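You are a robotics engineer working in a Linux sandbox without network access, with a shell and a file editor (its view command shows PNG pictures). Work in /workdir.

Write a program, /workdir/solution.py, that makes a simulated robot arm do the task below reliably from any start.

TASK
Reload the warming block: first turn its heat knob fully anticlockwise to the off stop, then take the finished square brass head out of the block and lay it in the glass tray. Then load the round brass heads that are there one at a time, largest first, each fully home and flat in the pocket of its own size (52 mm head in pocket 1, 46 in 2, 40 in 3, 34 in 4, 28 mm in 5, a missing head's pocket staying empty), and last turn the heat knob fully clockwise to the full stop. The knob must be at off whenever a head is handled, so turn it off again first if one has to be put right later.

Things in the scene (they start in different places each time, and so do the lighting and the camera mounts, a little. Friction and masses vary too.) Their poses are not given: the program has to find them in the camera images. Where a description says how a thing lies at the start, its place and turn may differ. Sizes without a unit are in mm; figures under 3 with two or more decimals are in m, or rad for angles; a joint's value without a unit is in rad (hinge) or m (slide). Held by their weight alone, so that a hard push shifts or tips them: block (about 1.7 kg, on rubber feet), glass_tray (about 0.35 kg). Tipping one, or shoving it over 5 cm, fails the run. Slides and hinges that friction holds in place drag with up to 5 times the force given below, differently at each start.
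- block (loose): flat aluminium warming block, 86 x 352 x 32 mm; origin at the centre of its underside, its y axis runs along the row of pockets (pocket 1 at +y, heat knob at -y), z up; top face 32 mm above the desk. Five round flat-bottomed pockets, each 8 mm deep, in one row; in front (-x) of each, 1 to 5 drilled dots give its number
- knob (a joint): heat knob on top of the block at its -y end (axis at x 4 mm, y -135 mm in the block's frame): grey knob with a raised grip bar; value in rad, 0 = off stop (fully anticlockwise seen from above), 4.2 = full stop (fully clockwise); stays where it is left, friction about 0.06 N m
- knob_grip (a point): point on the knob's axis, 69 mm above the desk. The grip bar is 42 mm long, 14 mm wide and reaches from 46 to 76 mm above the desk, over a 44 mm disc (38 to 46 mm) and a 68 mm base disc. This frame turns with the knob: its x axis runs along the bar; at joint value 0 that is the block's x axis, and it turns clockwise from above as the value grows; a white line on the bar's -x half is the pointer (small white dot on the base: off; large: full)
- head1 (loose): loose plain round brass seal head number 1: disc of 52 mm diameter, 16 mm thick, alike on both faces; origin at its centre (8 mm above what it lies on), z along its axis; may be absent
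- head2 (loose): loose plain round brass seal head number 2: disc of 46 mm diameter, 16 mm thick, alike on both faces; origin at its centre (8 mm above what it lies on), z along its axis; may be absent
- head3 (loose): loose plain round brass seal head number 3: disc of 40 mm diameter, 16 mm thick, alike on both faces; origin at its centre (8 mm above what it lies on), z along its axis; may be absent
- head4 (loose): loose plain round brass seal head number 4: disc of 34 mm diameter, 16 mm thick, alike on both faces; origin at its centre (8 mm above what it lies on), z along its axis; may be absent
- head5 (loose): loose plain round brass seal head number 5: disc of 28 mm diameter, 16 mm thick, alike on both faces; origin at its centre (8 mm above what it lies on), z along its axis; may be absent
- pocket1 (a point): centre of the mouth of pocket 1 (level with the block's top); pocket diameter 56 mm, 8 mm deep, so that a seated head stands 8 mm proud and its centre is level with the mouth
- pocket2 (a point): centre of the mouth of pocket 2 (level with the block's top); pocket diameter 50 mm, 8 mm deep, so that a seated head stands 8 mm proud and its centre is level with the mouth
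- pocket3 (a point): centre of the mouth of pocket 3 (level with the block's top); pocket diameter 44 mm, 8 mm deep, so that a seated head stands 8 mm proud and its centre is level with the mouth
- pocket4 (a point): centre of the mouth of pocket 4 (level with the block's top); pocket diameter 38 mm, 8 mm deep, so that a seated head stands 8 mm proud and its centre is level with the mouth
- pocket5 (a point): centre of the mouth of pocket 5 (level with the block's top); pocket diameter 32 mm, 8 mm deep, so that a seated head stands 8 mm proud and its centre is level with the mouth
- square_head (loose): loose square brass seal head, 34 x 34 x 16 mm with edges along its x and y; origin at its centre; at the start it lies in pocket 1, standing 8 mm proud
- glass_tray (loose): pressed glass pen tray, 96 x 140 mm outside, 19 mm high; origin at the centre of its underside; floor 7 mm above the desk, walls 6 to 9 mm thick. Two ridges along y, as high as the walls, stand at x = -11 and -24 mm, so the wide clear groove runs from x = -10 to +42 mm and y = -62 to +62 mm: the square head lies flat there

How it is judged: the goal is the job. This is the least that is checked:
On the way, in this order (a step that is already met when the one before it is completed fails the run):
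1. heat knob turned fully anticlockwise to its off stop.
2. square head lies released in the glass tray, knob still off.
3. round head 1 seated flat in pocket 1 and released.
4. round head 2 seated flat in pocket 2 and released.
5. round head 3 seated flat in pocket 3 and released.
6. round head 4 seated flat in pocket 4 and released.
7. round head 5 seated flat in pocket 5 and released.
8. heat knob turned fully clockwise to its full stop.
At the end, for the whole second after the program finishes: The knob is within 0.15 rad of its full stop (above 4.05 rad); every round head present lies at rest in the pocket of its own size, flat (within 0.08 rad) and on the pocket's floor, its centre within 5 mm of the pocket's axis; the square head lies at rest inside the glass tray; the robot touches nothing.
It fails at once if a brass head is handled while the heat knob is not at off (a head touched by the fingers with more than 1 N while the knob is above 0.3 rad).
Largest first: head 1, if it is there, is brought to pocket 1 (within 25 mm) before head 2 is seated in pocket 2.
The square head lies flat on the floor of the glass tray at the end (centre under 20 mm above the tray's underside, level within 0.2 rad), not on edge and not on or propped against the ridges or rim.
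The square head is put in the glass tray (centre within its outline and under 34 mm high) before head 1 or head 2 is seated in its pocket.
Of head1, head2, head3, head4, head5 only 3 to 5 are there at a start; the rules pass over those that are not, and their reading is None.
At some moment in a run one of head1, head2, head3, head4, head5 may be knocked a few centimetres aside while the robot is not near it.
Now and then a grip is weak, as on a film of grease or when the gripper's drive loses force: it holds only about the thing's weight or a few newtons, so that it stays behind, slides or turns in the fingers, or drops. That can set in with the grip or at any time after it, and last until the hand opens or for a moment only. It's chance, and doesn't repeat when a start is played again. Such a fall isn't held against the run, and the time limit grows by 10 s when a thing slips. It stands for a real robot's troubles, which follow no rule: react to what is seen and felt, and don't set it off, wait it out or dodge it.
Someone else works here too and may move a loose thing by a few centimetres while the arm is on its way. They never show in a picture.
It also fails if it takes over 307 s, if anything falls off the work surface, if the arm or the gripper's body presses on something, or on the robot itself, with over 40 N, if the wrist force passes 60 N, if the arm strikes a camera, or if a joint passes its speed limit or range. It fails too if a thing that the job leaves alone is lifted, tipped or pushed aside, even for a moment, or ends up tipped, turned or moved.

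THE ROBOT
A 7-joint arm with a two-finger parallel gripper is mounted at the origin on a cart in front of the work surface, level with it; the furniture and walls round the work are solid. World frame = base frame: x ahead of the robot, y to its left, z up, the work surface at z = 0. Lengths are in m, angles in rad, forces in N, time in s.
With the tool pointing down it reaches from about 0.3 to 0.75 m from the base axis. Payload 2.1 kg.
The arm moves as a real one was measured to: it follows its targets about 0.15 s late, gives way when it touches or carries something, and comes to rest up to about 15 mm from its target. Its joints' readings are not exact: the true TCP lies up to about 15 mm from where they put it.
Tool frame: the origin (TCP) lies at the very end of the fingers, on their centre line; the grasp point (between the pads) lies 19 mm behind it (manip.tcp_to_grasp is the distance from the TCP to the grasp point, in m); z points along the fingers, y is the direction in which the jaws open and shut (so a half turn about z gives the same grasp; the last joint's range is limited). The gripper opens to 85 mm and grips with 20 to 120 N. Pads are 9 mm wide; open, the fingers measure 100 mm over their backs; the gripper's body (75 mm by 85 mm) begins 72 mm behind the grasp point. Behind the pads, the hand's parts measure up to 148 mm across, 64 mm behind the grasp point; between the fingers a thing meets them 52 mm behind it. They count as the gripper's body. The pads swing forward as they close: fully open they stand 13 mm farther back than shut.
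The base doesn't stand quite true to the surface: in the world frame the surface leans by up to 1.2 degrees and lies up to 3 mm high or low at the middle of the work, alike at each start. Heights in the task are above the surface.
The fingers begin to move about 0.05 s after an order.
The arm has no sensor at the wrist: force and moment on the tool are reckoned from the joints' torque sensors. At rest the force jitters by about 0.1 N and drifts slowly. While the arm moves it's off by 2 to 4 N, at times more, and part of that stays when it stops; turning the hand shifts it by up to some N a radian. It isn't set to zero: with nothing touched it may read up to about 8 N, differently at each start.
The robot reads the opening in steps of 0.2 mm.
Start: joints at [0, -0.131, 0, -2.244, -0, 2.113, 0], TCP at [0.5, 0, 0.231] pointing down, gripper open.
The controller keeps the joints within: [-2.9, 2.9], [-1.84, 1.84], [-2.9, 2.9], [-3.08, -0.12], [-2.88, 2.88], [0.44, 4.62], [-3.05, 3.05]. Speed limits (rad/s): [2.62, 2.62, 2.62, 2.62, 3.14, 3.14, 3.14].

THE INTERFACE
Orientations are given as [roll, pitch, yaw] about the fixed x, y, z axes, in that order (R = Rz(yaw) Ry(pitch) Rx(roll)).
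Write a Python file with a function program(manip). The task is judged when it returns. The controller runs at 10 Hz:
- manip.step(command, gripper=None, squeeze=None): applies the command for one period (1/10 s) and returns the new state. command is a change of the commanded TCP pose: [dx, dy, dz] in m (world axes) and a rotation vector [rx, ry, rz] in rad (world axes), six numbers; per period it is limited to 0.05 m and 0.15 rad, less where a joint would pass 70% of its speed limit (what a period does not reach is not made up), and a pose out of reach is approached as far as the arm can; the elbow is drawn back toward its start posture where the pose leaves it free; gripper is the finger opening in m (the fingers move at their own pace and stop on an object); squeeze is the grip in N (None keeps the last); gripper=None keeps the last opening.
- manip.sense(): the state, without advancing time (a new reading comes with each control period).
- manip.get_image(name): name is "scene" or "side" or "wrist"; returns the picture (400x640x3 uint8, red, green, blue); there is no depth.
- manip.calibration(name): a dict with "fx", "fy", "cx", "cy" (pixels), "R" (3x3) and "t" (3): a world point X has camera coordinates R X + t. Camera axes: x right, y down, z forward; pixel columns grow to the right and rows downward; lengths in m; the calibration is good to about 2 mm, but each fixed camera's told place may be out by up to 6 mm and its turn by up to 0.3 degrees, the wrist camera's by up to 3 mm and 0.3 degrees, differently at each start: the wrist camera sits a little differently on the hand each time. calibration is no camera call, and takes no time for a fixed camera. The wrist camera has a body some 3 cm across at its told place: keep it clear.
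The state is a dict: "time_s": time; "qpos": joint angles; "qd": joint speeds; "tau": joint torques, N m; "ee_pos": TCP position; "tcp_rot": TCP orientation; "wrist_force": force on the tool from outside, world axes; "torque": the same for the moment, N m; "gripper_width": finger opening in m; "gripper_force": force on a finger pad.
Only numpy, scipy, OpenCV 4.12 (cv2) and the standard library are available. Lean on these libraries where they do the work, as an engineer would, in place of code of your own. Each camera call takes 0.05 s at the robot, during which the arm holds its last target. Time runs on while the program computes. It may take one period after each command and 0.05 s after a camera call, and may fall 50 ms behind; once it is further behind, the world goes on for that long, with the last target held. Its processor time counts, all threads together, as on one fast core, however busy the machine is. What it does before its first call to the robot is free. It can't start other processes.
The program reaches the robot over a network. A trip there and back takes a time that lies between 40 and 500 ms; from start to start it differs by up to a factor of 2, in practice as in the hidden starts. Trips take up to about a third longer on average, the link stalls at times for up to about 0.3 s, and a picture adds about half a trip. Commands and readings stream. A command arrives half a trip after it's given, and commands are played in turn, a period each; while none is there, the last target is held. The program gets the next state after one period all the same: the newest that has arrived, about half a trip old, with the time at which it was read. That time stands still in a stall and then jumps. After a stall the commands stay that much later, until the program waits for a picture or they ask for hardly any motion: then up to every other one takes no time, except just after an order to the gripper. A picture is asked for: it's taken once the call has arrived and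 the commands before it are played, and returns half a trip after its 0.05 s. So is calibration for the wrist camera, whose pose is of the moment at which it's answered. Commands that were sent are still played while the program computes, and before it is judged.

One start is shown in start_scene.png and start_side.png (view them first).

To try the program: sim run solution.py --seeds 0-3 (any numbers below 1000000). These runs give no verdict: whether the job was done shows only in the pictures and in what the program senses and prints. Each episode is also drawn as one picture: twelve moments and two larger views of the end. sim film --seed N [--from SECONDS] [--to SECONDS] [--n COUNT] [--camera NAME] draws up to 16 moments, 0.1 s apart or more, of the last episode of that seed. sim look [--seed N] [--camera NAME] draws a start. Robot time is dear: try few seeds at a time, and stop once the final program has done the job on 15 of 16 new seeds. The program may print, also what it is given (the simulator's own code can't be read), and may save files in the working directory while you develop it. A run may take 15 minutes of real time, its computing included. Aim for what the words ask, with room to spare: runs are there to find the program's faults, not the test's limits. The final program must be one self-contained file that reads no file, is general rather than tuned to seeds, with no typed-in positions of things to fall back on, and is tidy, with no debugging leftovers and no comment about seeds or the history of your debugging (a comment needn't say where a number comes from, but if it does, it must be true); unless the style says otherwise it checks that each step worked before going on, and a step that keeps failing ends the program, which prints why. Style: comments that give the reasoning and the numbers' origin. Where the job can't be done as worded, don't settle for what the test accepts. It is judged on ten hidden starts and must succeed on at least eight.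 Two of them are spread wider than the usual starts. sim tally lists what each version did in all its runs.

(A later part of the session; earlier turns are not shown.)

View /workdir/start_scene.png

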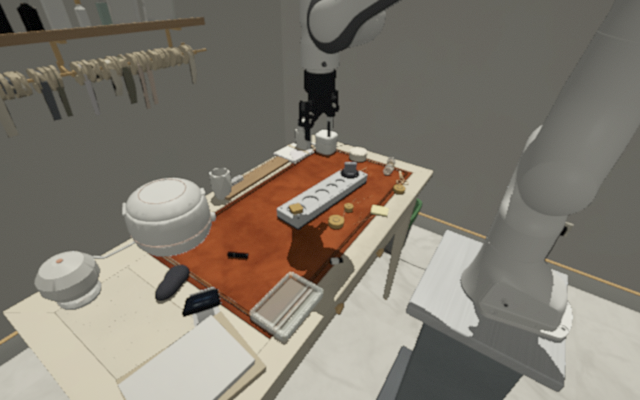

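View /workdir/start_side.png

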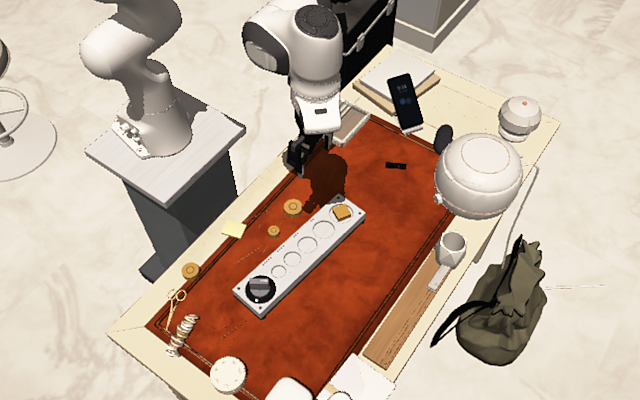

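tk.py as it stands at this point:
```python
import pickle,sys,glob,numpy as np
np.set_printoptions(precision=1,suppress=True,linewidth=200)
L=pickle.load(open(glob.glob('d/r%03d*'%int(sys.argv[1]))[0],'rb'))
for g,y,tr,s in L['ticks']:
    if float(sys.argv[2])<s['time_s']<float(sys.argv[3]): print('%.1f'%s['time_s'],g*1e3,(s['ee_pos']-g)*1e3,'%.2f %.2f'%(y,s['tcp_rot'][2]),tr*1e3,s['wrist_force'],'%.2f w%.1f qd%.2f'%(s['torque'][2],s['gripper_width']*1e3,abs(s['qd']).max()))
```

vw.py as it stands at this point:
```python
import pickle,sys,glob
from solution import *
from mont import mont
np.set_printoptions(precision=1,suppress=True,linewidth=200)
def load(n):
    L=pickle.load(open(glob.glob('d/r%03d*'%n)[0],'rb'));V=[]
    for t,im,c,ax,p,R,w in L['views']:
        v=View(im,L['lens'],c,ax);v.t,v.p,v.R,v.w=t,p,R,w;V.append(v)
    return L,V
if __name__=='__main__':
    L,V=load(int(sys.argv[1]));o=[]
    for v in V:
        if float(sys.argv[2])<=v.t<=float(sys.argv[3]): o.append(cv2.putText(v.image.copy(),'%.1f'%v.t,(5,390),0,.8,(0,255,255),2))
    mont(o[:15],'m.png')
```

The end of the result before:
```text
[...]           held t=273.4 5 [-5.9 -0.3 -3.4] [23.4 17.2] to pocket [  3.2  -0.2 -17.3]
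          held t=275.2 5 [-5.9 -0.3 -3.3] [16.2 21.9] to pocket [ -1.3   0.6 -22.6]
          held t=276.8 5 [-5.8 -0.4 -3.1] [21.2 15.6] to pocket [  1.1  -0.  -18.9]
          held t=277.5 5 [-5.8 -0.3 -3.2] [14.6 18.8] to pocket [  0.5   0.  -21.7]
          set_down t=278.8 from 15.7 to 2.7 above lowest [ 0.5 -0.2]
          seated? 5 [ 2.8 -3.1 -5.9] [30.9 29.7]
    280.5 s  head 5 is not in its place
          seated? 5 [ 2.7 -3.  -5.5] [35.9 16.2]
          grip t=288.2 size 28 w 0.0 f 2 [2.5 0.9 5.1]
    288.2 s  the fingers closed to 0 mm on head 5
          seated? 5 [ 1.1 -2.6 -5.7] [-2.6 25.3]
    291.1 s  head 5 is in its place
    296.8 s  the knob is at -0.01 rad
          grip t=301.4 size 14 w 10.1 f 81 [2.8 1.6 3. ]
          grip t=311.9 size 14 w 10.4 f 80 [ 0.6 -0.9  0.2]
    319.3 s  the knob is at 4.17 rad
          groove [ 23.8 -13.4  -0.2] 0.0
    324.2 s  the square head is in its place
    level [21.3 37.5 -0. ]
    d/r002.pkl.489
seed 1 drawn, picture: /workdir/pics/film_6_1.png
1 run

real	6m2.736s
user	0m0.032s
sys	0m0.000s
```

```bash
cd /workdir; python3 tk.py 2 56 73 | cut -c1-130;  python3 tk.py 2 21 25 | cut -c1-130 | awk 'NR%2==0'; python3 vw.py 2 66 95
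```

View /workdir/m.png

```text
56.1 [472.2 220.4 102.2] [-0.5  1.6  7. ] 0.83 0.83 [-2.  -0.3  1.5] [ 2.5  2.3 -0.3] 0.06 w74.1 qd0.02
56.2 [472.4 220.2  96.3] [-2.6  0.8 10.7] 0.83 0.83 [-1.9 -0.5  1.5] [1.8 2.1 0.1] 0.08 w66.0 qd0.08
56.3 [472.7 220.   91.3] [-4.5 -0.5 10.8] 0.83 0.83 [-1.6 -0.6  1.5] [ 1.6  0.8 -0.8] -0.02 w66.0 qd0.16
56.4 [472.8 219.9  89.2] [-5.2 -1.9  6.2] 0.83 0.83 [-0.9 -0.4  1.5] [ 2.   1.4 -1.1] 0.02 w66.0 qd0.16
56.5 [472.8 219.9  86.5] [-4.1 -2.5  3.4] 0.83 0.83 [-0.2  0.1  1.5] [ 3.1  0.2 -0.9] -0.09 w66.0 qd0.13
56.6 [472.8 219.9  79.4] [-2.3 -1.8  7.5] 0.83 0.83 [0.5 0.6 1.5] [ 3.1  0.1 -1.5] -0.11 w66.0 qd0.10
56.7 [472.8 219.9  69.3] [-0.3 -0.3 15.8] 0.83 0.83 [0.9 0.9 1.5] [ 2.4  1.8 -0.9] 0.04 w66.0 qd0.09
56.8 [472.8 219.9  57.8] [ 0.2  0.8 23.5] 0.83 0.83 [0.9 0.9 1.5] [2.2 0.5 0.6] -0.07 w66.0 qd0.14
56.9 [472.8 219.9  46.3] [ 0.1  1.2 27. ] 0.83 0.83 [0.9 0.9 1.5] [2.9 1.6 1.3] -0.01 w66.0 qd0.23
57.0 [472.8 219.9  36.2] [-1.1  0.2 24.6] 0.83 0.83 [0.9 0.9 1.5] [ 2.6  1.2 -0.8] -0.01 w66.0 qd0.35
57.1 [472.8 219.9  29.1] [-2.9 -1.4 17.8] 0.83 0.83 [0.9 0.9 1.5] [ 2.8  1.3 -0.7] -0.01 w66.0 qd0.33
57.2 [472.8 219.9  26.4] [-3.1 -2.   9.7] 0.83 0.83 [0.9 0.9 1.5] [ 3.   1.1 -1.6] -0.02 w66.0 qd0.25
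57.3 [472.8 219.9  26.4] [-2.7 -2.1  1. ] 0.83 0.83 [1.4 1.3 1.5] [ 2.9  1.3 -2.7] -0.05 w66.0 qd0.18
57.4 [472.8 219.9  26.4] [-1.6 -1.2 -3.5] 0.83 0.83 [1.9 1.7 1.5] [ 3.1  1.8 -0.3] -0.02 w66.0 qd0.09
57.5 [472.8 219.9  26.4] [ 1.4  1.  -3.1] 0.83 0.83 [2.2 1.9 2.2] [ 1.7  1.  -0.9] 0.01 w66.0 qd0.08
57.6 [472.8 219.9  26.4] [ 4.1  2.9 -1.4] 0.83 0.83 [1.9 1.7 2.8] [ 2.   2.  -1.5] 0.07 w66.0 qd0.05
57.7 [472.8 219.9  26.4] [5.8 3.9 0.5] 0.83 0.83 [1.2 1.2 3. ] [ 3.9  1.4 -0.1] -0.06 w66.0 qd0.10
57.8 [472.8 219.9  26.4] [5.  3.3 1.7] 0.83 0.83 [0.5 0.5 2.9] [ 3.3  1.6 -0.5] -0.04 w66.0 qd0.04
57.9 [472.8 219.9  26.4] [3.7 2.1 1.9] 0.83 0.83 [-0.2 -0.1  2.6] [ 2.6  2.  -0.7] 0.04 w66.0 qd0.05
58.0 [472.8 219.9  26.4] [2.  0.6 1.4] 0.83 0.83 [-0.9 -0.5  2.3] [ 2.   1.5 -0. ] 0.01 w66.0 qd0.06
58.1 [472.8 219.9  26.4] [-0.8 -1.2 -0.7] 0.83 0.83 [-1.2 -0.6  2. ] [ 1.8  1.3 -0.2] 0.03 w66.0 qd0.11
58.2 [472.8 219.9  26.4] [-2.3 -1.6 -2.4] 0.83 0.83 [-1.1 -0.4  2.1] [ 2.8  0.4 -1.1] -0.07 w66.0 qd0.07
58.3 [472.8 219.9  26.4] [-3.  -1.1 -2.9] 0.83 0.83 [-0.7 -0.1  2.6] [ 2.6  2.4 -0.9] 0.07 w66.0 qd0.01
58.4 [472.8 219.9  26.4] [-1.2  0.8 -1.4] 0.83 0.83 [-0.2  0.1  3.1] [ 2.2  1.2 -1.8] -0.01 w66.0 qd0.07
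58.5 [472.8 219.9  26.4] [1.5 2.6 1.1] 0.83 0.83 [ 0.  -0.1  3.3] [ 1.2  1.1 -1.2] 0.01 w66.0 qd0.13
58.6 [472.8 219.9  26.4] [3.3 3.3 3.3] 0.83 0.83 [-0.2 -0.5  3.1] [ 2.7  0.8 -0.6] -0.05 w66.0 qd0.06
58.7 [472.8 219.9  26.4] [3.2 3.  3.4] 0.83 0.83 [-0.8 -1.1  2.5] [ 3.   0.4 -0.6] -0.10 w66.0 qd0.02
58.8 [472.8 219.9  26.4] [1.6 1.7 2.2] 0.83 0.83 [-1.4 -1.7  1.9] [ 3.9  1.5 -0.6] -0.05 w66.0 qd0.07
58.9 [472.8 219.9  26.4] [-1.9 -0.8 -1.1] 0.83 0.83 [-1.7 -2.   1.5] [ 2.4  0.8 -0.5] -0.05 w66.0 qd0.16
59.0 [472.8 219.9  26.4] [-4.  -2.2 -3.6] 0.83 0.83 [-1.4 -1.8  1.7] [ 1.4  1.7 -1.9] 0.06 w66.0 qd0.09
59.1 [472.8 219.9  26.4] [-4.2 -2.4 -4.1] 0.83 0.83 [-0.6 -1.4  2.4] [ 1.3  0.8 -1.2] 0.01 w66.0 qd0.01
59.1 [472.8 219.9  26.4] [-2.7 -1.7 -3.1] 0.83 0.83 [ 0.1 -1.   3.1] [ 1.2  1.4 -1.6] 0.04 w66.0 qd0.06
59.5 [474.3 219.7  26.4] [2.8 2.5 3.9] 0.83 0.83 [-0.6 -1.4  2.5] [ 3.3  1.1 -1. ] -0.05 w66.0 qd0.02
59.6 [475.8 219.4  26.4] [0.8 2.4 3.7] 0.83 0.83 [-0.6 -1.8  1.7] [ 3.4  2.1 -0.9] 0.01 w66.0 qd0.03
59.7 [475.8 219.4  26.4] [-2.4 -0.6  0.5] 0.83 0.83 [-0.6 -2.2  1.1] [ 1.2  1.9 -0.8] 0.05 w66.0 qd0.14
59.8 [475.8 219.4  26.4] [-3.8 -4.  -2.6] 0.83 0.82 [-0.6 -2.   1. ] [ 1.6  2.  -0.8] 0.08 w66.0 qd0.09
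59.9 [475.8 219.4  26.4] [-3.  -5.6 -3.8] 0.83 0.82 [-0.2 -1.3  1.5] [ 3.6  0.9 -1.4] -0.05 w66.0 qd0.01
60.0 [475.8 219.4  26.4] [-1.6 -3.5 -2.5] 0.83 0.82 [ 0.3 -0.5  2.2] [ 2.1  1.2 -1.2] 0.02 w66.0 qd0.08
60.1 [475.8 219.4  26.4] [1.1 1.3 0.8] 0.83 0.83 [0.6 0.1 2.6] [ 1.7  0.9 -1.6] -0.01 w66.0 qd0.14
60.2 [475.8 219.4  26.4] [2.5 4.  3.2] 0.83 0.83 [ 0.4 -0.1  2.5] [ 2.2  0.8 -0.8] -0.04 w66.0 qd0.08
60.3 [475.8 219.4  26.4] [2.8 4.3 3.8] 0.83 0.83 [-0.1 -0.9  1.9] [ 2.3  0.5 -1. ] -0.05 w66.0 qd0.02
60.4 [475.8 219.4  26.4] [2.1 3.8 3.3] 0.83 0.83 [-0.6 -1.6  1.2] [ 2.4  0.9 -0.6] -0.03 w66.0 qd0.03
60.5 [475.8 219.4  26.4] [-1.5  0.8 -0.1] 0.83 0.83 [-1.  -2.3  0.6] [ 2.4  1.  -1.4] -0.03 w66.0 qd0.15
60.6 [475.8 219.4  26.4] [-3.9 -1.7 -3.1] 0.83 0.83 [-0.7 -2.4  0.6] [ 1.6  1.6 -1.7] 0.05 w66.0 qd0.11
60.7 [475.8 219.4  26.4] [-4.5 -2.8 -4.3] 0.83 0.83 [ 0.  -2.1  1.2] [ 3.   0.6 -1.6] -0.08 w66.0 qd0.02
60.8 [475.8 219.4  26.4] [-3.2 -2.8 -3.7] 0.83 0.83 [ 0.7 -1.6  1.9] [ 1.   1.4 -2.4] 0.06 w66.0 qd0.04
60.9 [475.8 219.4  26.4] [ 0.7 -1.2 -0.7] 0.83 0.83 [ 1.3 -1.1  2.6] [ 1.   1.7 -0.4] 0.08 w66.0 qd0.15
61.0 [475.8 219.4  26.4] [4.1 0.2 2.6] 0.83 0.83 [ 1.2 -0.9  2.7] [ 2.6  1.7 -0.5] 0.02 w66.0 qd0.12
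61.1 [475.8 219.4  26.4] [5.4 0.8 4.3] 0.83 0.83 [ 0.5 -0.9  2.2] [ 1.3  0.5 -0.9] -0.02 w66.0 qd0.03
61.2 [475.8 219.4  26.4] [4.7 0.9 4. ] 0.83 0.83 [-0.3 -1.1  1.5] [ 2.   1.5 -0.5] 0.01 w66.0 qd0.01
61.3 [475.8 219.4  26.4] [ 1.5 -0.4  1.7] 0.83 0.83 [-1.  -1.3  0.8] [2.  1.1 0. ] 0.00 w66.0 qd0.12
61.3 [475.8 219.4  26.4] [ 1.1 -0.6  1.4] 0.83 0.83 [-1.2 -1.2  0.5] [ 2.2  0.9 -0.6] -0.02 w66.0 qd0.13
61.5 [475.8 219.4  26.4] [-4.1 -2.6 -3.9] 0.83 0.83 [-1.2 -1.2  0.5] [ 1.2  0.8 -1. ] 0.01 w66.0 qd0.07
61.6 [475.8 219.4  26.4] [-3.9 -2.5 -4.1] 0.83 0.83 [-0.5 -0.7  1.2] [2.6 1.  0.1] -0.04 w66.0 qd0.02
61.7 [475.8 219.4  23.9] [-3.6 -2.3 -1.5] 0.83 0.83 [ 0.2 -0.3  1.9] [ 2.1  1.9 -0.3] 0.04 w66.0 qd0.01
61.8 [475.8 219.4  18.4] [-3.3 -2.1  4.2] 0.83 0.83 [0.8 0.1 1.9] [ 2.   1.2 -1. ] -0.01 w66.0 qd0.03
61.9 [475.8 219.4  12.9] [ 0.7 -0.1 13.2] 0.83 0.83 [1.4 0.5 1.9] [2.  1.8 0.5] 0.04 w66.0 qd0.15
62.0 [475.8 219.4  10.4] [ 3.6  1.4 17.8] 0.83 0.83 [1.3 0.6 1.9] [2.5 1.3 0.2] -0.00 w66.0 qd0.06
62.1 [475.8 219.4  10.4] [ 2.2  0.6 14.2] 0.83 0.83 [0.6 0.3 1.9] [ 2.2  2.2 -0.4] 0.08 w66.0 qd0.13
62.2 [475.8 219.4  10.4] [0.8 0.  5.6] 0.83 0.83 [0.3 0.2 1.9] [ 2.   1.3 -0.7] 0.01 w66.0 qd0.20
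62.3 [475.8 219.4  10.4] [ 0.3 -0.  -1.7] 0.83 0.83 [0.1 0.2 1.3] [ 2.6  1.3 -1.5] -0.02 w66.0 qd0.13
62.4 [475.8 219.4  10.4] [-0.7 -0.4 -5.1] 0.83 0.83 [0.1 0.2 1.6] [ 2.1  1.4 -2. ] -0.00 w66.0 qd0.07
62.5 [475.8 219.4  10.4] [-1.1 -0.5 -5.7] 0.83 0.83 [0.2 0.3 2.4] [ 2.4  0.8 -1.4] -0.05 w66.0 qd0.03
62.6 [475.8 219.4  10.4] [-0.1  0.  -4.3] 0.83 0.83 [0.4 0.3 3.1] [ 2.5  1.6 -1.9] -0.01 w66.0 qd0.05
62.7 [475.8 219.4  10.4] [ 1.3  0.7 -1. ] 0.83 0.83 [0.4 0.3 3.8] [ 2.5  0.1 -0.5] -0.09 w66.0 qd0.08
62.8 [475.8 219.4  10.4] [2.2 1.1 2.6] 0.83 0.83 [0.1 0.2 4. ] [ 3.5  0.2 -1.1] -0.13 w66.0 qd0.09
62.9 [475.8 219.4  10.4] [3.  1.4 4.3] 0.83 0.83 [-0.3  0.   3.5] [ 3.1  0.7 -2.1] -0.05 w66.0 qd0.05
63.0 [475.8 219.4  10.4] [2.7 1.2 4.4] 0.83 0.83 [-0.8 -0.2  2.8] [ 3.6  1.  -2.3] -0.09 w66.0 qd0.01
63.1 [475.8 219.4  10.4] [1.8 0.8 3.7] 0.83 0.83 [-1.3 -0.4  2.1] [ 2.5  1.2 -1.1] -0.01 w66.0 qd0.04
63.2 [475.8 219.4  10.4] [-1.9 -1.   0.3] 0.83 0.83 [-1.6 -0.6  1.4] [ 2.6  1.5 -0.6] 0.01 w66.0 qd0.12
63.3 [475.8 219.4  10.4] [-4.2 -1.9 -2.4] 0.83 0.83 [-1.2 -0.4  1.4] [ 3.3  0.4 -1. ] -0.10 w66.0 qd0.09
63.4 [475.8 219.4  10.4] [-4.8 -2.1 -3.5] 0.83 0.83 [-0.5 -0.1  1.8] [ 2.7  0.9 -0.9] -0.04 w66.0 qd0.01
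63.5 [475.8 219.4  10.4] [-3.2 -1.3 -2.5] 0.83 0.83 [0.2 0.3 2.4] [ 2.   0.4 -1.5] -0.07 w66.0 qd0.07
63.6 [475.8 219.4  10.4] [0.8 0.5 0.2] 0.83 0.83 [0.2 0.3 2.4] [ 2.5  1.1 -1.3] -0.02 w66.0 qd0.14
63.7 [475.8 219.4  10.4] [3.8 1.8 3.1] 0.83 0.83 [0.2 0.3 2.4] [ 2.5  0.5 -0.3] -0.03 w58.7 qd0.06
63.8 [475.8 219.4  10.4] [4.4 2.3 4. ] 0.83 0.83 [0.2 0.3 2.4] [1.4 0.2 2.3] -0.08 w47.6 qd0.07
63.9 [475.8 219.4  10.4] [4.3 2.3 4.3] 0.83 0.83 [0.2 0.3 2.4] [3.7 2.8 1.9] 0.05 w47.3 qd0.00
64.0 [475.8 219.4  10.4] [4.3 2.3 4.3] 0.83 0.83 [0.2 0.3 2.4] [3.4 2.6 2.2] 0.06 w47.3 qd0.00
64.1 [475.8 219.4  13.3] [4.3 2.3 1.4] 0.83 0.83 [-0.5 -0.1  1.7] [3.5 2.5 2. ] 0.05 w47.3 qd0.00
64.2 [475.8 219.4  20.8] [ 4.3  2.3 -6.2] 0.83 0.83 [-1.2 -0.5  1.7] [3.6 2.5 2.2] 0.04 w47.3 qd0.00
64.3 [475.8 219.4  31.5] [  4.    2.1 -16.8] 0.83 0.83 [-2.  -0.9  1.7] [ 3.4  2.  -0.2] 0.03 w47.3 qd0.03
64.4 [475.8 219.4  43.8] [  1.9   1.1 -28. ] 0.83 0.83 [-2.  -0.9  1.7] [ 1.7  0.8 -3.1] 0.01 w47.3 qd0.12
64.5 [475.8 219.4  56.1] [  1.1   0.5 -35.1] 0.83 0.83 [-2.  -0.9  1.7] [ 1.7  0.4 -4. ] -0.05 w47.3 qd0.20
64.6 [475.8 219.4  66.8] [  1.9   0.7 -34.2] 0.83 0.83 [-2.  -0.9  1.7] [ 2.1  1.3 -3. ] 0.01 w47.3 qd0.32
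64.7 [475.8 219.4  74.4] [  2.4   0.7 -26.9] 0.83 0.83 [-2.  -0.9  1.7] [ 2.4  1.3 -2.4] -0.01 w47.3 qd0.35
64.8 [475.8 219.4  77.2] [  2.    0.4 -14.3] 0.83 0.83 [-2.  -0.9  1.7] [ 3.5  0.5 -3.3] -0.11 w47.3 qd0.30
64.9 [477.8 217.2  77.2] [-0.7  2.2 -4.4] 0.83 0.83 [-2.3 -1.   1.7] [ 3.3  1.4 -2.2] -0.04 w47.3 qd0.21
65.0 [483.3 211.   77.2] [-6.8  7.9  1.5] 0.83 0.83 [-2.3 -1.   1.7] [ 2.4  2.  -2.4] 0.03 w47.3 qd0.09
65.1 [491.6 201.5  77.2] [-14.8  15.9   2.5] 0.83 0.83 [-2.3 -1.   1. ] [ 2.3  3.1 -3.6] 0.10 w47.3 qd0.06
65.2 [502.1 189.6  77.2] [-23.   22.8   2.5] 0.83 0.82 [-2.3 -1.   1. ] [ 1.8  1.8 -3.3] -0.01 w47.3 qd0.15
65.3 [514.3 175.8  77.2] [-28.7  26.7   1.9] 0.83 0.82 [-2.3 -1.   1. ] [ 1.8  3.  -2.6] 0.07 w47.3 qd0.26
65.4 [527.4 160.9  77.2] [-32.7  30.5   0.5] 0.83 0.82 [-2.3 -1.   1. ] [ 1.8  2.  -3. ] 0.03 w47.3 qd0.33
65.5 [540.8 145.7  77.2] [-31.4  29.2  -0.2] 0.83 0.82 [-2.3 -1.   1. ] [ 2.7  1.2 -2.2] -0.05 w47.3 qd0.38
65.6 [553.9 130.8  77.2] [-32.3  30.1  -0.1] 0.83 0.82 [-2.3 -1.   1. ] [ 1.9  1.6 -3.2] 0.01 w47.3 qd0.39
65.7 [566.  117.   77.2] [-31.2  28.3   0.3] 0.83 0.82 [-2.3 -1.   1. ] [ 2.3  3.3 -3.2] 0.13 w47.3 qd0.39
65.8 [576.6 105.   77.2] [-28.8  24.9   0.6] 0.83 0.82 [-2.3 -1.   1. ] [ 2.5  0.7 -2.8] -0.03 w47.3 qd0.37
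65.9 [584.9  95.6  77.2] [-24.9  19.9   0.6] 0.83 0.82 [-2.3 -1.   1. ] [ 2.4  0.7 -3.7] -0.02 w47.3 qd0.33
66.0 [590.4  89.4  77.2] [-19.3  13.4   0.3] 0.83 0.82 [-2.3 -1.   1. ] [ 2.8  0.2 -2.7] -0.04 w47.3 qd0.30
66.1 [592.4  87.1  77.2] [-11.3   4.7  -0.3] 0.83 0.82 [-2.3 -1.   1. ] [ 1.6  0.1 -2.8] 0.00 w47.3 qd0.25
66.2 [592.4  87.1  77.2] [-5.1 -1.8 -0.9] 0.83 0.82 [-2.3 -1.   1. ] [ 3.1  1.8 -2.1] 0.07 w47.3 qd0.19
66.3 [592.4  87.1  77.2] [-1.1 -5.3 -1.7] 0.83 0.82 [-2.3 -1.   1.2] [ 2.5  0.4 -2.9] -0.00 w47.3 qd0.10
66.4 [592.4  87.1  77.2] [-0.1 -5.1 -2.3] 0.83 0.82 [-2.5 -0.3  1.5] [ 1.1  0.5 -2.5] 0.02 w47.3 qd0.02
66.5 [592.4  87.1  77.2] [-0.4 -3.5 -2.3] 0.83 0.83 [-2.5  0.5  1.9] [ 2.1  0.4 -2.8] -0.03 w47.3 qd0.03
66.6 [592.4  87.1  77.2] [-0.5 -0.8 -2.1] 0.83 0.83 [-2.4  1.1  2.3] [ 2.   1.2 -2.9] 0.00 w47.3 qd0.05
66.7 [592.4  87.1  77.2] [-0.3  1.6 -1.7] 0.83 0.83 [-2.3  1.2  2.7] [ 2.5  1.  -3.6] -0.05 w47.3 qd0.03
67.0 [592.4  87.1  80.2] [ 0.   2.8 -3.7] 0.83 0.83 [-2.3  0.7  2.9] [ 1.5  0.1 -3.5] -0.03 w47.3 qd0.00
67.0 [592.4  87.1  87.6] [  0.1   2.8 -11. ] 0.83 0.83 [-2.3  0.2  2.9] [ 1.4  0.5 -3.4] 0.00 w47.3 qd0.00
67.2 [592.4  87.1  97.2] [ -0.1   2.8 -19.2] 0.83 0.83 [-2.3 -0.3  2.9] [ 2.3  0.6 -3.1] -0.05 w47.3 qd0.07
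67.3 [592.4  87.1 106.9] [  0.6   2.8 -23.8] 0.83 0.83 [-2.3 -0.3  2.9] [ 2.3  0.6 -3.9] -0.05 w47.3 qd0.17
67.4 [592.4  87.1 114.3] [  2.3   3.  -20.8] 0.83 0.84 [-2.3 -0.3  2.9] [ 2.9  1.4 -3.8] -0.00 w47.3 qd0.24
67.5 [592.4  87.1 117.2] [  3.    3.2 -14.2] 0.83 0.84 [-2.3 -0.3  2.9] [ 2.7  0.  -4. ] -0.10 w47.3 qd0.24
67.5 [592.4  87.1 117.2] [ 2.6  3.2 -4.1] 0.83 0.84 [-2.8 -0.9  2.9] [ 1.7  1.4 -1.9] 0.05 w47.3 qd0.17
67.7 [592.4  87.1 117.2] [1.2 2.8 2.3] 0.83 0.84 [-3.3 -1.4  2.9] [ 3.   1.8 -1.7] 0.00 w47.3 qd0.09
67.8 [592.4  87.1 117.2] [-0.7  1.6  2.8] 0.83 0.84 [-3.5 -2.   2.2] [ 2.6  2.7 -2.3] 0.06 w47.3 qd0.07
67.9 [592.4  87.1 117.2] [-3.6 -0.4  0.3] 0.83 0.83 [-3.4 -2.2  1.7] [ 1.9  1.  -1.5] 0.02 w47.3 qd0.06
68.0 [592.4  87.1 117.2] [-5.5 -2.2 -2.7] 0.83 0.83 [-2.8 -2.2  1.6] [ 3.4  1.  -3.7] -0.06 w47.3 qd0.14
68.1 [592.4  87.1 117.2] [-5.9 -3.2 -4.9] 0.83 0.83 [-2.  -1.8  2.1] [ 2.9  1.  -3. ] -0.04 w47.3 qd0.03
68.2 [592.4  87.1 117.2] [-4.8 -2.3 -4.9] 0.83 0.83 [-1.3 -1.2  2.8] [ 3.3  1.1 -3.3] -0.04 w47.3 qd0.04
68.3 [592.4  87.1 117.2] [-2.6  0.1 -3.1] 0.83 0.83 [-0.6 -0.8  3.5] [ 1.6  1.8 -2.4] 0.05 w47.3 qd0.06
68.4 [592.4  87.1 117.2] [-0.4  2.6 -0.4] 0.83 0.83 [-0.1 -0.8  4.1] [ 2.4  1.5 -2.9] -0.00 w47.3 qd0.12
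68.5 [592.4  87.1 117.2] [0.6 3.6 2.3] 0.83 0.84 [-0.1 -1.3  4.2] [ 3.   1.  -2.9] -0.06 w47.3 qd0.07
68.5 [592.4  87.1 117.2] [1.  2.9 3.2] 0.83 0.84 [-0.2 -1.9  3.7] [ 2.5  1.  -2.4] -0.05 w47.3 qd0.02
68.7 [592.4  87.1 117.2] [1.1 0.5 2.9] 0.83 0.83 [-0.4 -2.4  3.2] [ 2.5  1.5 -2.8] 0.01 w47.3 qd0.03
68.8 [592.4  87.1 117.2] [-0.4 -1.9  0.8] 0.83 0.83 [-0.6 -2.5  2.7] [ 2.8  0.9 -2.3] -0.02 w47.3 qd0.10
68.9 [592.4  87.1 117.2] [-2.7 -3.6 -2.6] 0.83 0.83 [-0.5 -2.2  2.5] [ 1.2  0.4 -2.9] 0.01 w47.3 qd0.08
69.0 [592.4  87.1 117.2] [-3.4 -3.6 -4.1] 0.83 0.83 [-0.  -1.5  3. ] [ 2.1  0.5 -2.1] -0.04 w47.3 qd0.04
69.1 [592.4  87.1 117.2] [-3.2 -2.2 -3.9] 0.83 0.83 [ 0.6 -0.9  3.7] [ 1.9 -0.5 -2.3] -0.11 w47.3 qd0.03
69.2 [592.4  87.1 117.2] [-1.4  0.1 -2.2] 0.83 0.83 [ 1.2 -0.5  4.4] [ 1.3  0.8 -2.2] -0.01 w47.3 qd0.08
69.3 [592.4  87.1 117.2] [1.6 2.6 1.7] 0.83 0.83 [ 1.4 -0.5  4.8] [ 2.6  1.2 -2.3] -0.04 w47.3 qd0.13
69.4 [592.4  87.1 117.2] [2.6 3.3 4.4] 0.83 0.83 [ 1.1 -1.   4.5] [ 1.3  0.1 -1.9] -0.04 w47.3 qd0.06
69.5 [592.4  87.1 117.2] [2.6 2.8 4.7] 0.83 0.83 [ 0.7 -1.6  3.8] [ 1.8  0.9 -2.6] -0.03 w47.3 qd0.02
69.7 [592.4  87.2 115.5] [-2.7 -2.7 -0.9] 0.83 0.83 [ 0.9 -1.4  3.7] [ 1.8  0.8 -3.2] -0.01 w47.3 qd0.07
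69.8 [592.4  87.3 110.9] [-2.7 -2.8  3.1] 0.83 0.83 [ 1.4 -0.9  3.7] [ 2.3  0.9 -3.7] -0.02 w47.3 qd0.02
69.9 [592.5  87.5 104.1] [-2.3 -2.5  9.9] 0.83 0.83 [ 1.9 -0.4  3.7] [ 1.5  1.1 -2.6] 0.04 w47.3 qd0.03
70.0 [592.6  87.7  95.8] [-1.8 -1.9 16. ] 0.83 0.83 [ 2.3 -0.   3.7] [ 2.4  1.4 -2.5] -0.00 w47.3 qd0.08
70.1 [592.7  87.9  86.8] [-1.5 -1.3 19.3] 0.83 0.83 [ 2.3 -0.   3.7] [ 3.2  1.5 -1.7] -0.03 w47.3 qd0.15
70.2 [592.8  88.2  77.7] [-1.2 -1.1 19.3] 0.83 0.83 [ 2.3 -0.   3.7] [ 3.   1.8 -1.2] -0.00 w47.3 qd0.19
70.3 [592.9  88.4  69.4] [-1.5 -1.5 16.2] 0.83 0.83 [ 2.3 -0.   3.7] [ 1.   0.3 -3.1] -0.02 w47.3 qd0.21
70.4 [593.   88.5  62.6] [-1.7 -1.7 13.8] 0.83 0.83 [ 2.3 -0.   3.7] [ 1.8  1.  -3.2] 0.01 w47.3 qd0.19
70.5 [593.   88.7  58. ] [-1.6 -1.3  9.1] 0.83 0.83 [ 2.3 -0.   3.7] [ 2.9  1.7 -1.8] 0.00 w47.3 qd0.16
70.6 [593.1  88.7  56.3] [-1.3 -0.9  4.4] 0.83 0.83 [2.5 0.1 3.7] [ 1.6  1.4 -3.5] 0.04 w47.3 qd0.13
70.7 [593.1  88.7  56.3] [-1.  -0.5 -0.8] 0.83 0.83 [2.7 0.2 3.7] [ 2.2  0.9 -3.8] -0.02 w47.3 qd0.09
70.8 [593.1  88.7  56.3] [-0.6 -0.4 -3.5] 0.83 0.83 [2.9 0.3 3.7] [ 3.7  1.4 -3.1] -0.05 w47.3 qd0.04
70.9 [593.1  88.7  56.3] [-0.3 -0.3 -3.8] 0.83 0.83 [3.  0.3 4.4] [ 2.6  1.6 -2.4] -0.01 w47.3 qd0.02
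71.0 [593.1  88.7  56.3] [ 0.3 -0.2 -3.4] 0.83 0.83 [3.  0.4 5.1] [ 3.3  1.5 -3.3] -0.04 w47.3 qd0.01
71.1 [593.1  88.7  56.3] [ 1.2  0.  -1.8] 0.83 0.83 [3.  0.4 5.7] [ 2.   1.  -2.7] -0.02 w47.3 qd0.04
71.2 [593.1  88.7  56.3] [2.5 0.4 1. ] 0.83 0.83 [2.8 0.4 6.1] [ 2.2  1.2 -4.2] 0.02 w47.3 qd0.04
71.3 [593.1  88.7  56.3] [2.3 0.5 3. ] 0.83 0.83 [2.3 0.4 5.9] [ 2.2  0.7 -3.5] -0.04 w47.3 qd0.04
71.4 [593.1  88.7  56.3] [1.8 0.5 3.4] 0.83 0.83 [1.9 0.3 5.3] [ 2.5  1.1 -3.2] -0.03 w47.3 qd0.01
71.5 [593.1  88.7  56.3] [1.4 0.4 3.2] 0.83 0.83 [1.6 0.2 4.7] [ 2.4  1.4 -4. ] 0.00 w47.3 qd0.01
71.6 [593.1  88.7  56.3] [0.1 0.2 2. ] 0.83 0.83 [1.3 0.1 4.1] [ 4.3  1.1 -2.6] -0.10 w47.3 qd0.03
71.7 [593.1  88.7  56.3] [-1.8 -0.1 -0.6] 0.83 0.83 [1.3 0.1 3.8] [ 3.   1.6 -1.9] -0.01 w47.3 qd0.05
71.8 [593.1  88.7  56.3] [-2.1 -0.2 -2.6] 0.83 0.83 [1.6 0.1 3.9] [ 2.2  1.5 -2.7] 0.01 w47.3 qd0.03
71.9 [593.1  88.7  56.3] [-1.8 -0.2 -3.1] 0.83 0.83 [2.  0.1 4.4] [ 2.1  1.6 -2.5] 0.03 w47.3 qd0.01
72.0 [593.1  88.7  56.3] [-0.7 -0.  -2.4] 0.83 0.83 [2.3 0.2 4.9] [ 2.5  1.8 -3.4] 0.04 w47.3 qd0.04
72.1 [593.1  88.7  56.3] [ 0.4  0.2 -1.5] 0.83 0.83 [2.5 0.2 5.4] [ 2.   0.4 -3.3] -0.06 w47.3 qd0.06
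72.2 [593.1  88.7  56.3] [5.2 1.1 3. ] 0.83 0.83 [2.4 0.1 5.6] [ 1.3  1.2 -2.8] 0.04 w47.3 qd0.11
72.3 [593.1  88.7  56.3] [5.1 1.1 3.8] 0.83 0.83 [ 1.7 -0.   5.1] [ 1.9  0.8 -2.5] -0.03 w47.3 qd0.03
72.4 [593.1  88.7  56.3] [4.4 0.9 3.5] 0.83 0.83 [ 0.9 -0.2  4.4] [ 3.4  2.  -2.3] 0.01 w47.3 qd0.02
72.5 [593.1  88.7  56.3] [2.  0.2 1.3] 0.83 0.83 [ 0.2 -0.4  3.8] [ 2.9  1.2 -2. ] -0.03 w47.3 qd0.10
72.6 [593.1  88.7  56.3] [-0.8 -0.6 -1.9] 0.83 0.83 [-0.1 -0.4  3.5] [ 2.6  0.3 -2.9] -0.08 w47.3 qd0.08
72.9 [593.1  88.7  58.9] [-1.6 -0.3 -6. ] 0.83 0.83 [ 0.2 -0.3  4.2] [ 2.2  1.1 -2.1] -0.01 w47.3 qd0.01
73.0 [593.1  88.7  65.8] [ -1.4  -0.1 -12.5] 0.83 0.83 [ 0.5 -0.3  4.2] [ 2.   0.3 -2.6] -0.08 w47.3 qd0.01
21.1 [ 627.2 -188.7   69.2] [2.4 1.4 1.2] -1.92 -1.92 [-0.2  2.2  4.6] [-9.3 -0.  -0.1] -0.63 w9.9 qd0.02
21.3 [ 627.2 -188.7   69.2] [2.3 1.4 1.2] -1.88 -1.92 [-0.2  2.2  4.6] [-9.3  0.2  0.3] -0.65 w9.9 qd0.02
21.5 [ 627.2 -188.7   69.2] [2.3 1.4 1.2] -1.77 -1.91 [-0.2  2.2  4.6] [-8.5  0.3  1.2] -0.73 w9.9 qd0.08
21.7 [ 627.2 -188.7   69.2] [2.3 1.3 1.2] -1.60 -1.85 [-0.2  2.2  4.6] [-6.9 -0.3  0.6] -0.79 w9.9 qd0.49
21.9 [ 627.2 -188.7   69.2] [2.4 1.3 1.2] -1.39 -1.71 [-0.2  2.2  4.6] [-6.8 -2.2 -0.6] -0.83 w9.9 qd0.77
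22.1 [ 627.2 -188.7   69.2] [2.4 1.2 1.2] -1.15 -1.53 [-0.2  2.2  4.6] [-3.6 -3.7 -3.4] -0.77 w9.9 qd0.96
22.3 [ 627.2 -188.7   69.2] [2.6 1.2 1.3] -0.89 -1.28 [-0.2  2.2  4.6] [-1.2 -4.  -5.9] -0.80 w9.9 qd1.12
22.5 [ 627.2 -188.7   69.2] [2.8 1.2 1.3] -0.64 -1.04 [-0.2  2.2  4.6] [ 0.8 -4.5 -5.8] -0.69 w9.9 qd1.19
22.7 [ 627.2 -188.7   69.2] [3.  1.3 1.3] -0.40 -0.80 [-0.2  2.2  4.6] [ 2.1 -6.4 -6.4] -0.65 w9.9 qd1.19
22.9 [ 627.2 -188.7   69.2] [3.2 1.4 1.3] -0.19 -0.55 [-0.2  2.2  4.6] [ 3.2 -4.7 -5.3] -0.55 w9.9 qd1.13
23.1 [ 627.2 -188.7   69.2] [3.4 1.6 1.2] -0.02 -0.33 [-0.2  2.2  4.6] [ 3.8 -5.8 -6.6] -0.59 w9.9 qd1.01
23.3 [ 627.2 -188.7   69.2] [3.6 1.8 1.2] 0.09 -0.14 [-0.2  2.2  4.6] [ 3.7 -4.3 -5.5] -0.52 w9.9 qd0.81
23.5 [ 627.2 -188.7   69.2] [3.7 1.9 1.2] 0.13 0.01 [-0.2  2.2  4.6] [ 4.5 -2.5 -5.7] -0.36 w9.9 qd0.53
23.7 [ 627.2 -188.7   69.2] [3.7 1.9 1.2] 0.15 0.08 [-0.2  2.2  4.6] [ 4.3 -2.8 -5.9] -0.43 w9.9 qd0.21
23.9 [ 627.2 -188.7   69.2] [3.7 1.9 1.2] 0.19 0.10 [-0.2  2.2  4.6] [ 5.1 -2.2 -6.1] -0.39 w9.9 qd0.16
24.1 [ 627.2 -188.7   69.2] [3.7 2.  1.2] 0.23 0.14 [-0.2  2.2  4.6] [ 3.8 -2.5 -5.5] -0.41 w9.9 qd0.20
24.3 [ 627.2 -188.7   69.2] [3.7 2.  1.1] 0.27 0.18 [-0.2  2.2  4.6] [ 4.4 -1.9 -4. ] -0.72 w9.9 qd0.14
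24.5 [ 627.2 -188.7   69.2] [3.7 2.1 1. ] 0.29 0.21 [-0.2  2.2  4.6] [ 3.4 -0.9 -0.2] -1.01 w9.9 qd0.14
24.7 [ 627.2 -188.7   69.2] [3.1 1.  0.5] 0.29 0.26 [-0.2  2.2  4.6] [ 0.4 -2.  -0.8] -0.20 w29.6 qd0.22
24.9 [ 627.2 -188.7   69.2] [ 2.5  0.2 -0.1] 0.29 0.27 [-0.2  2.2  4.6] [ 1.9 -1.5 -0.8] -0.11 w60.9 qd0.06
```

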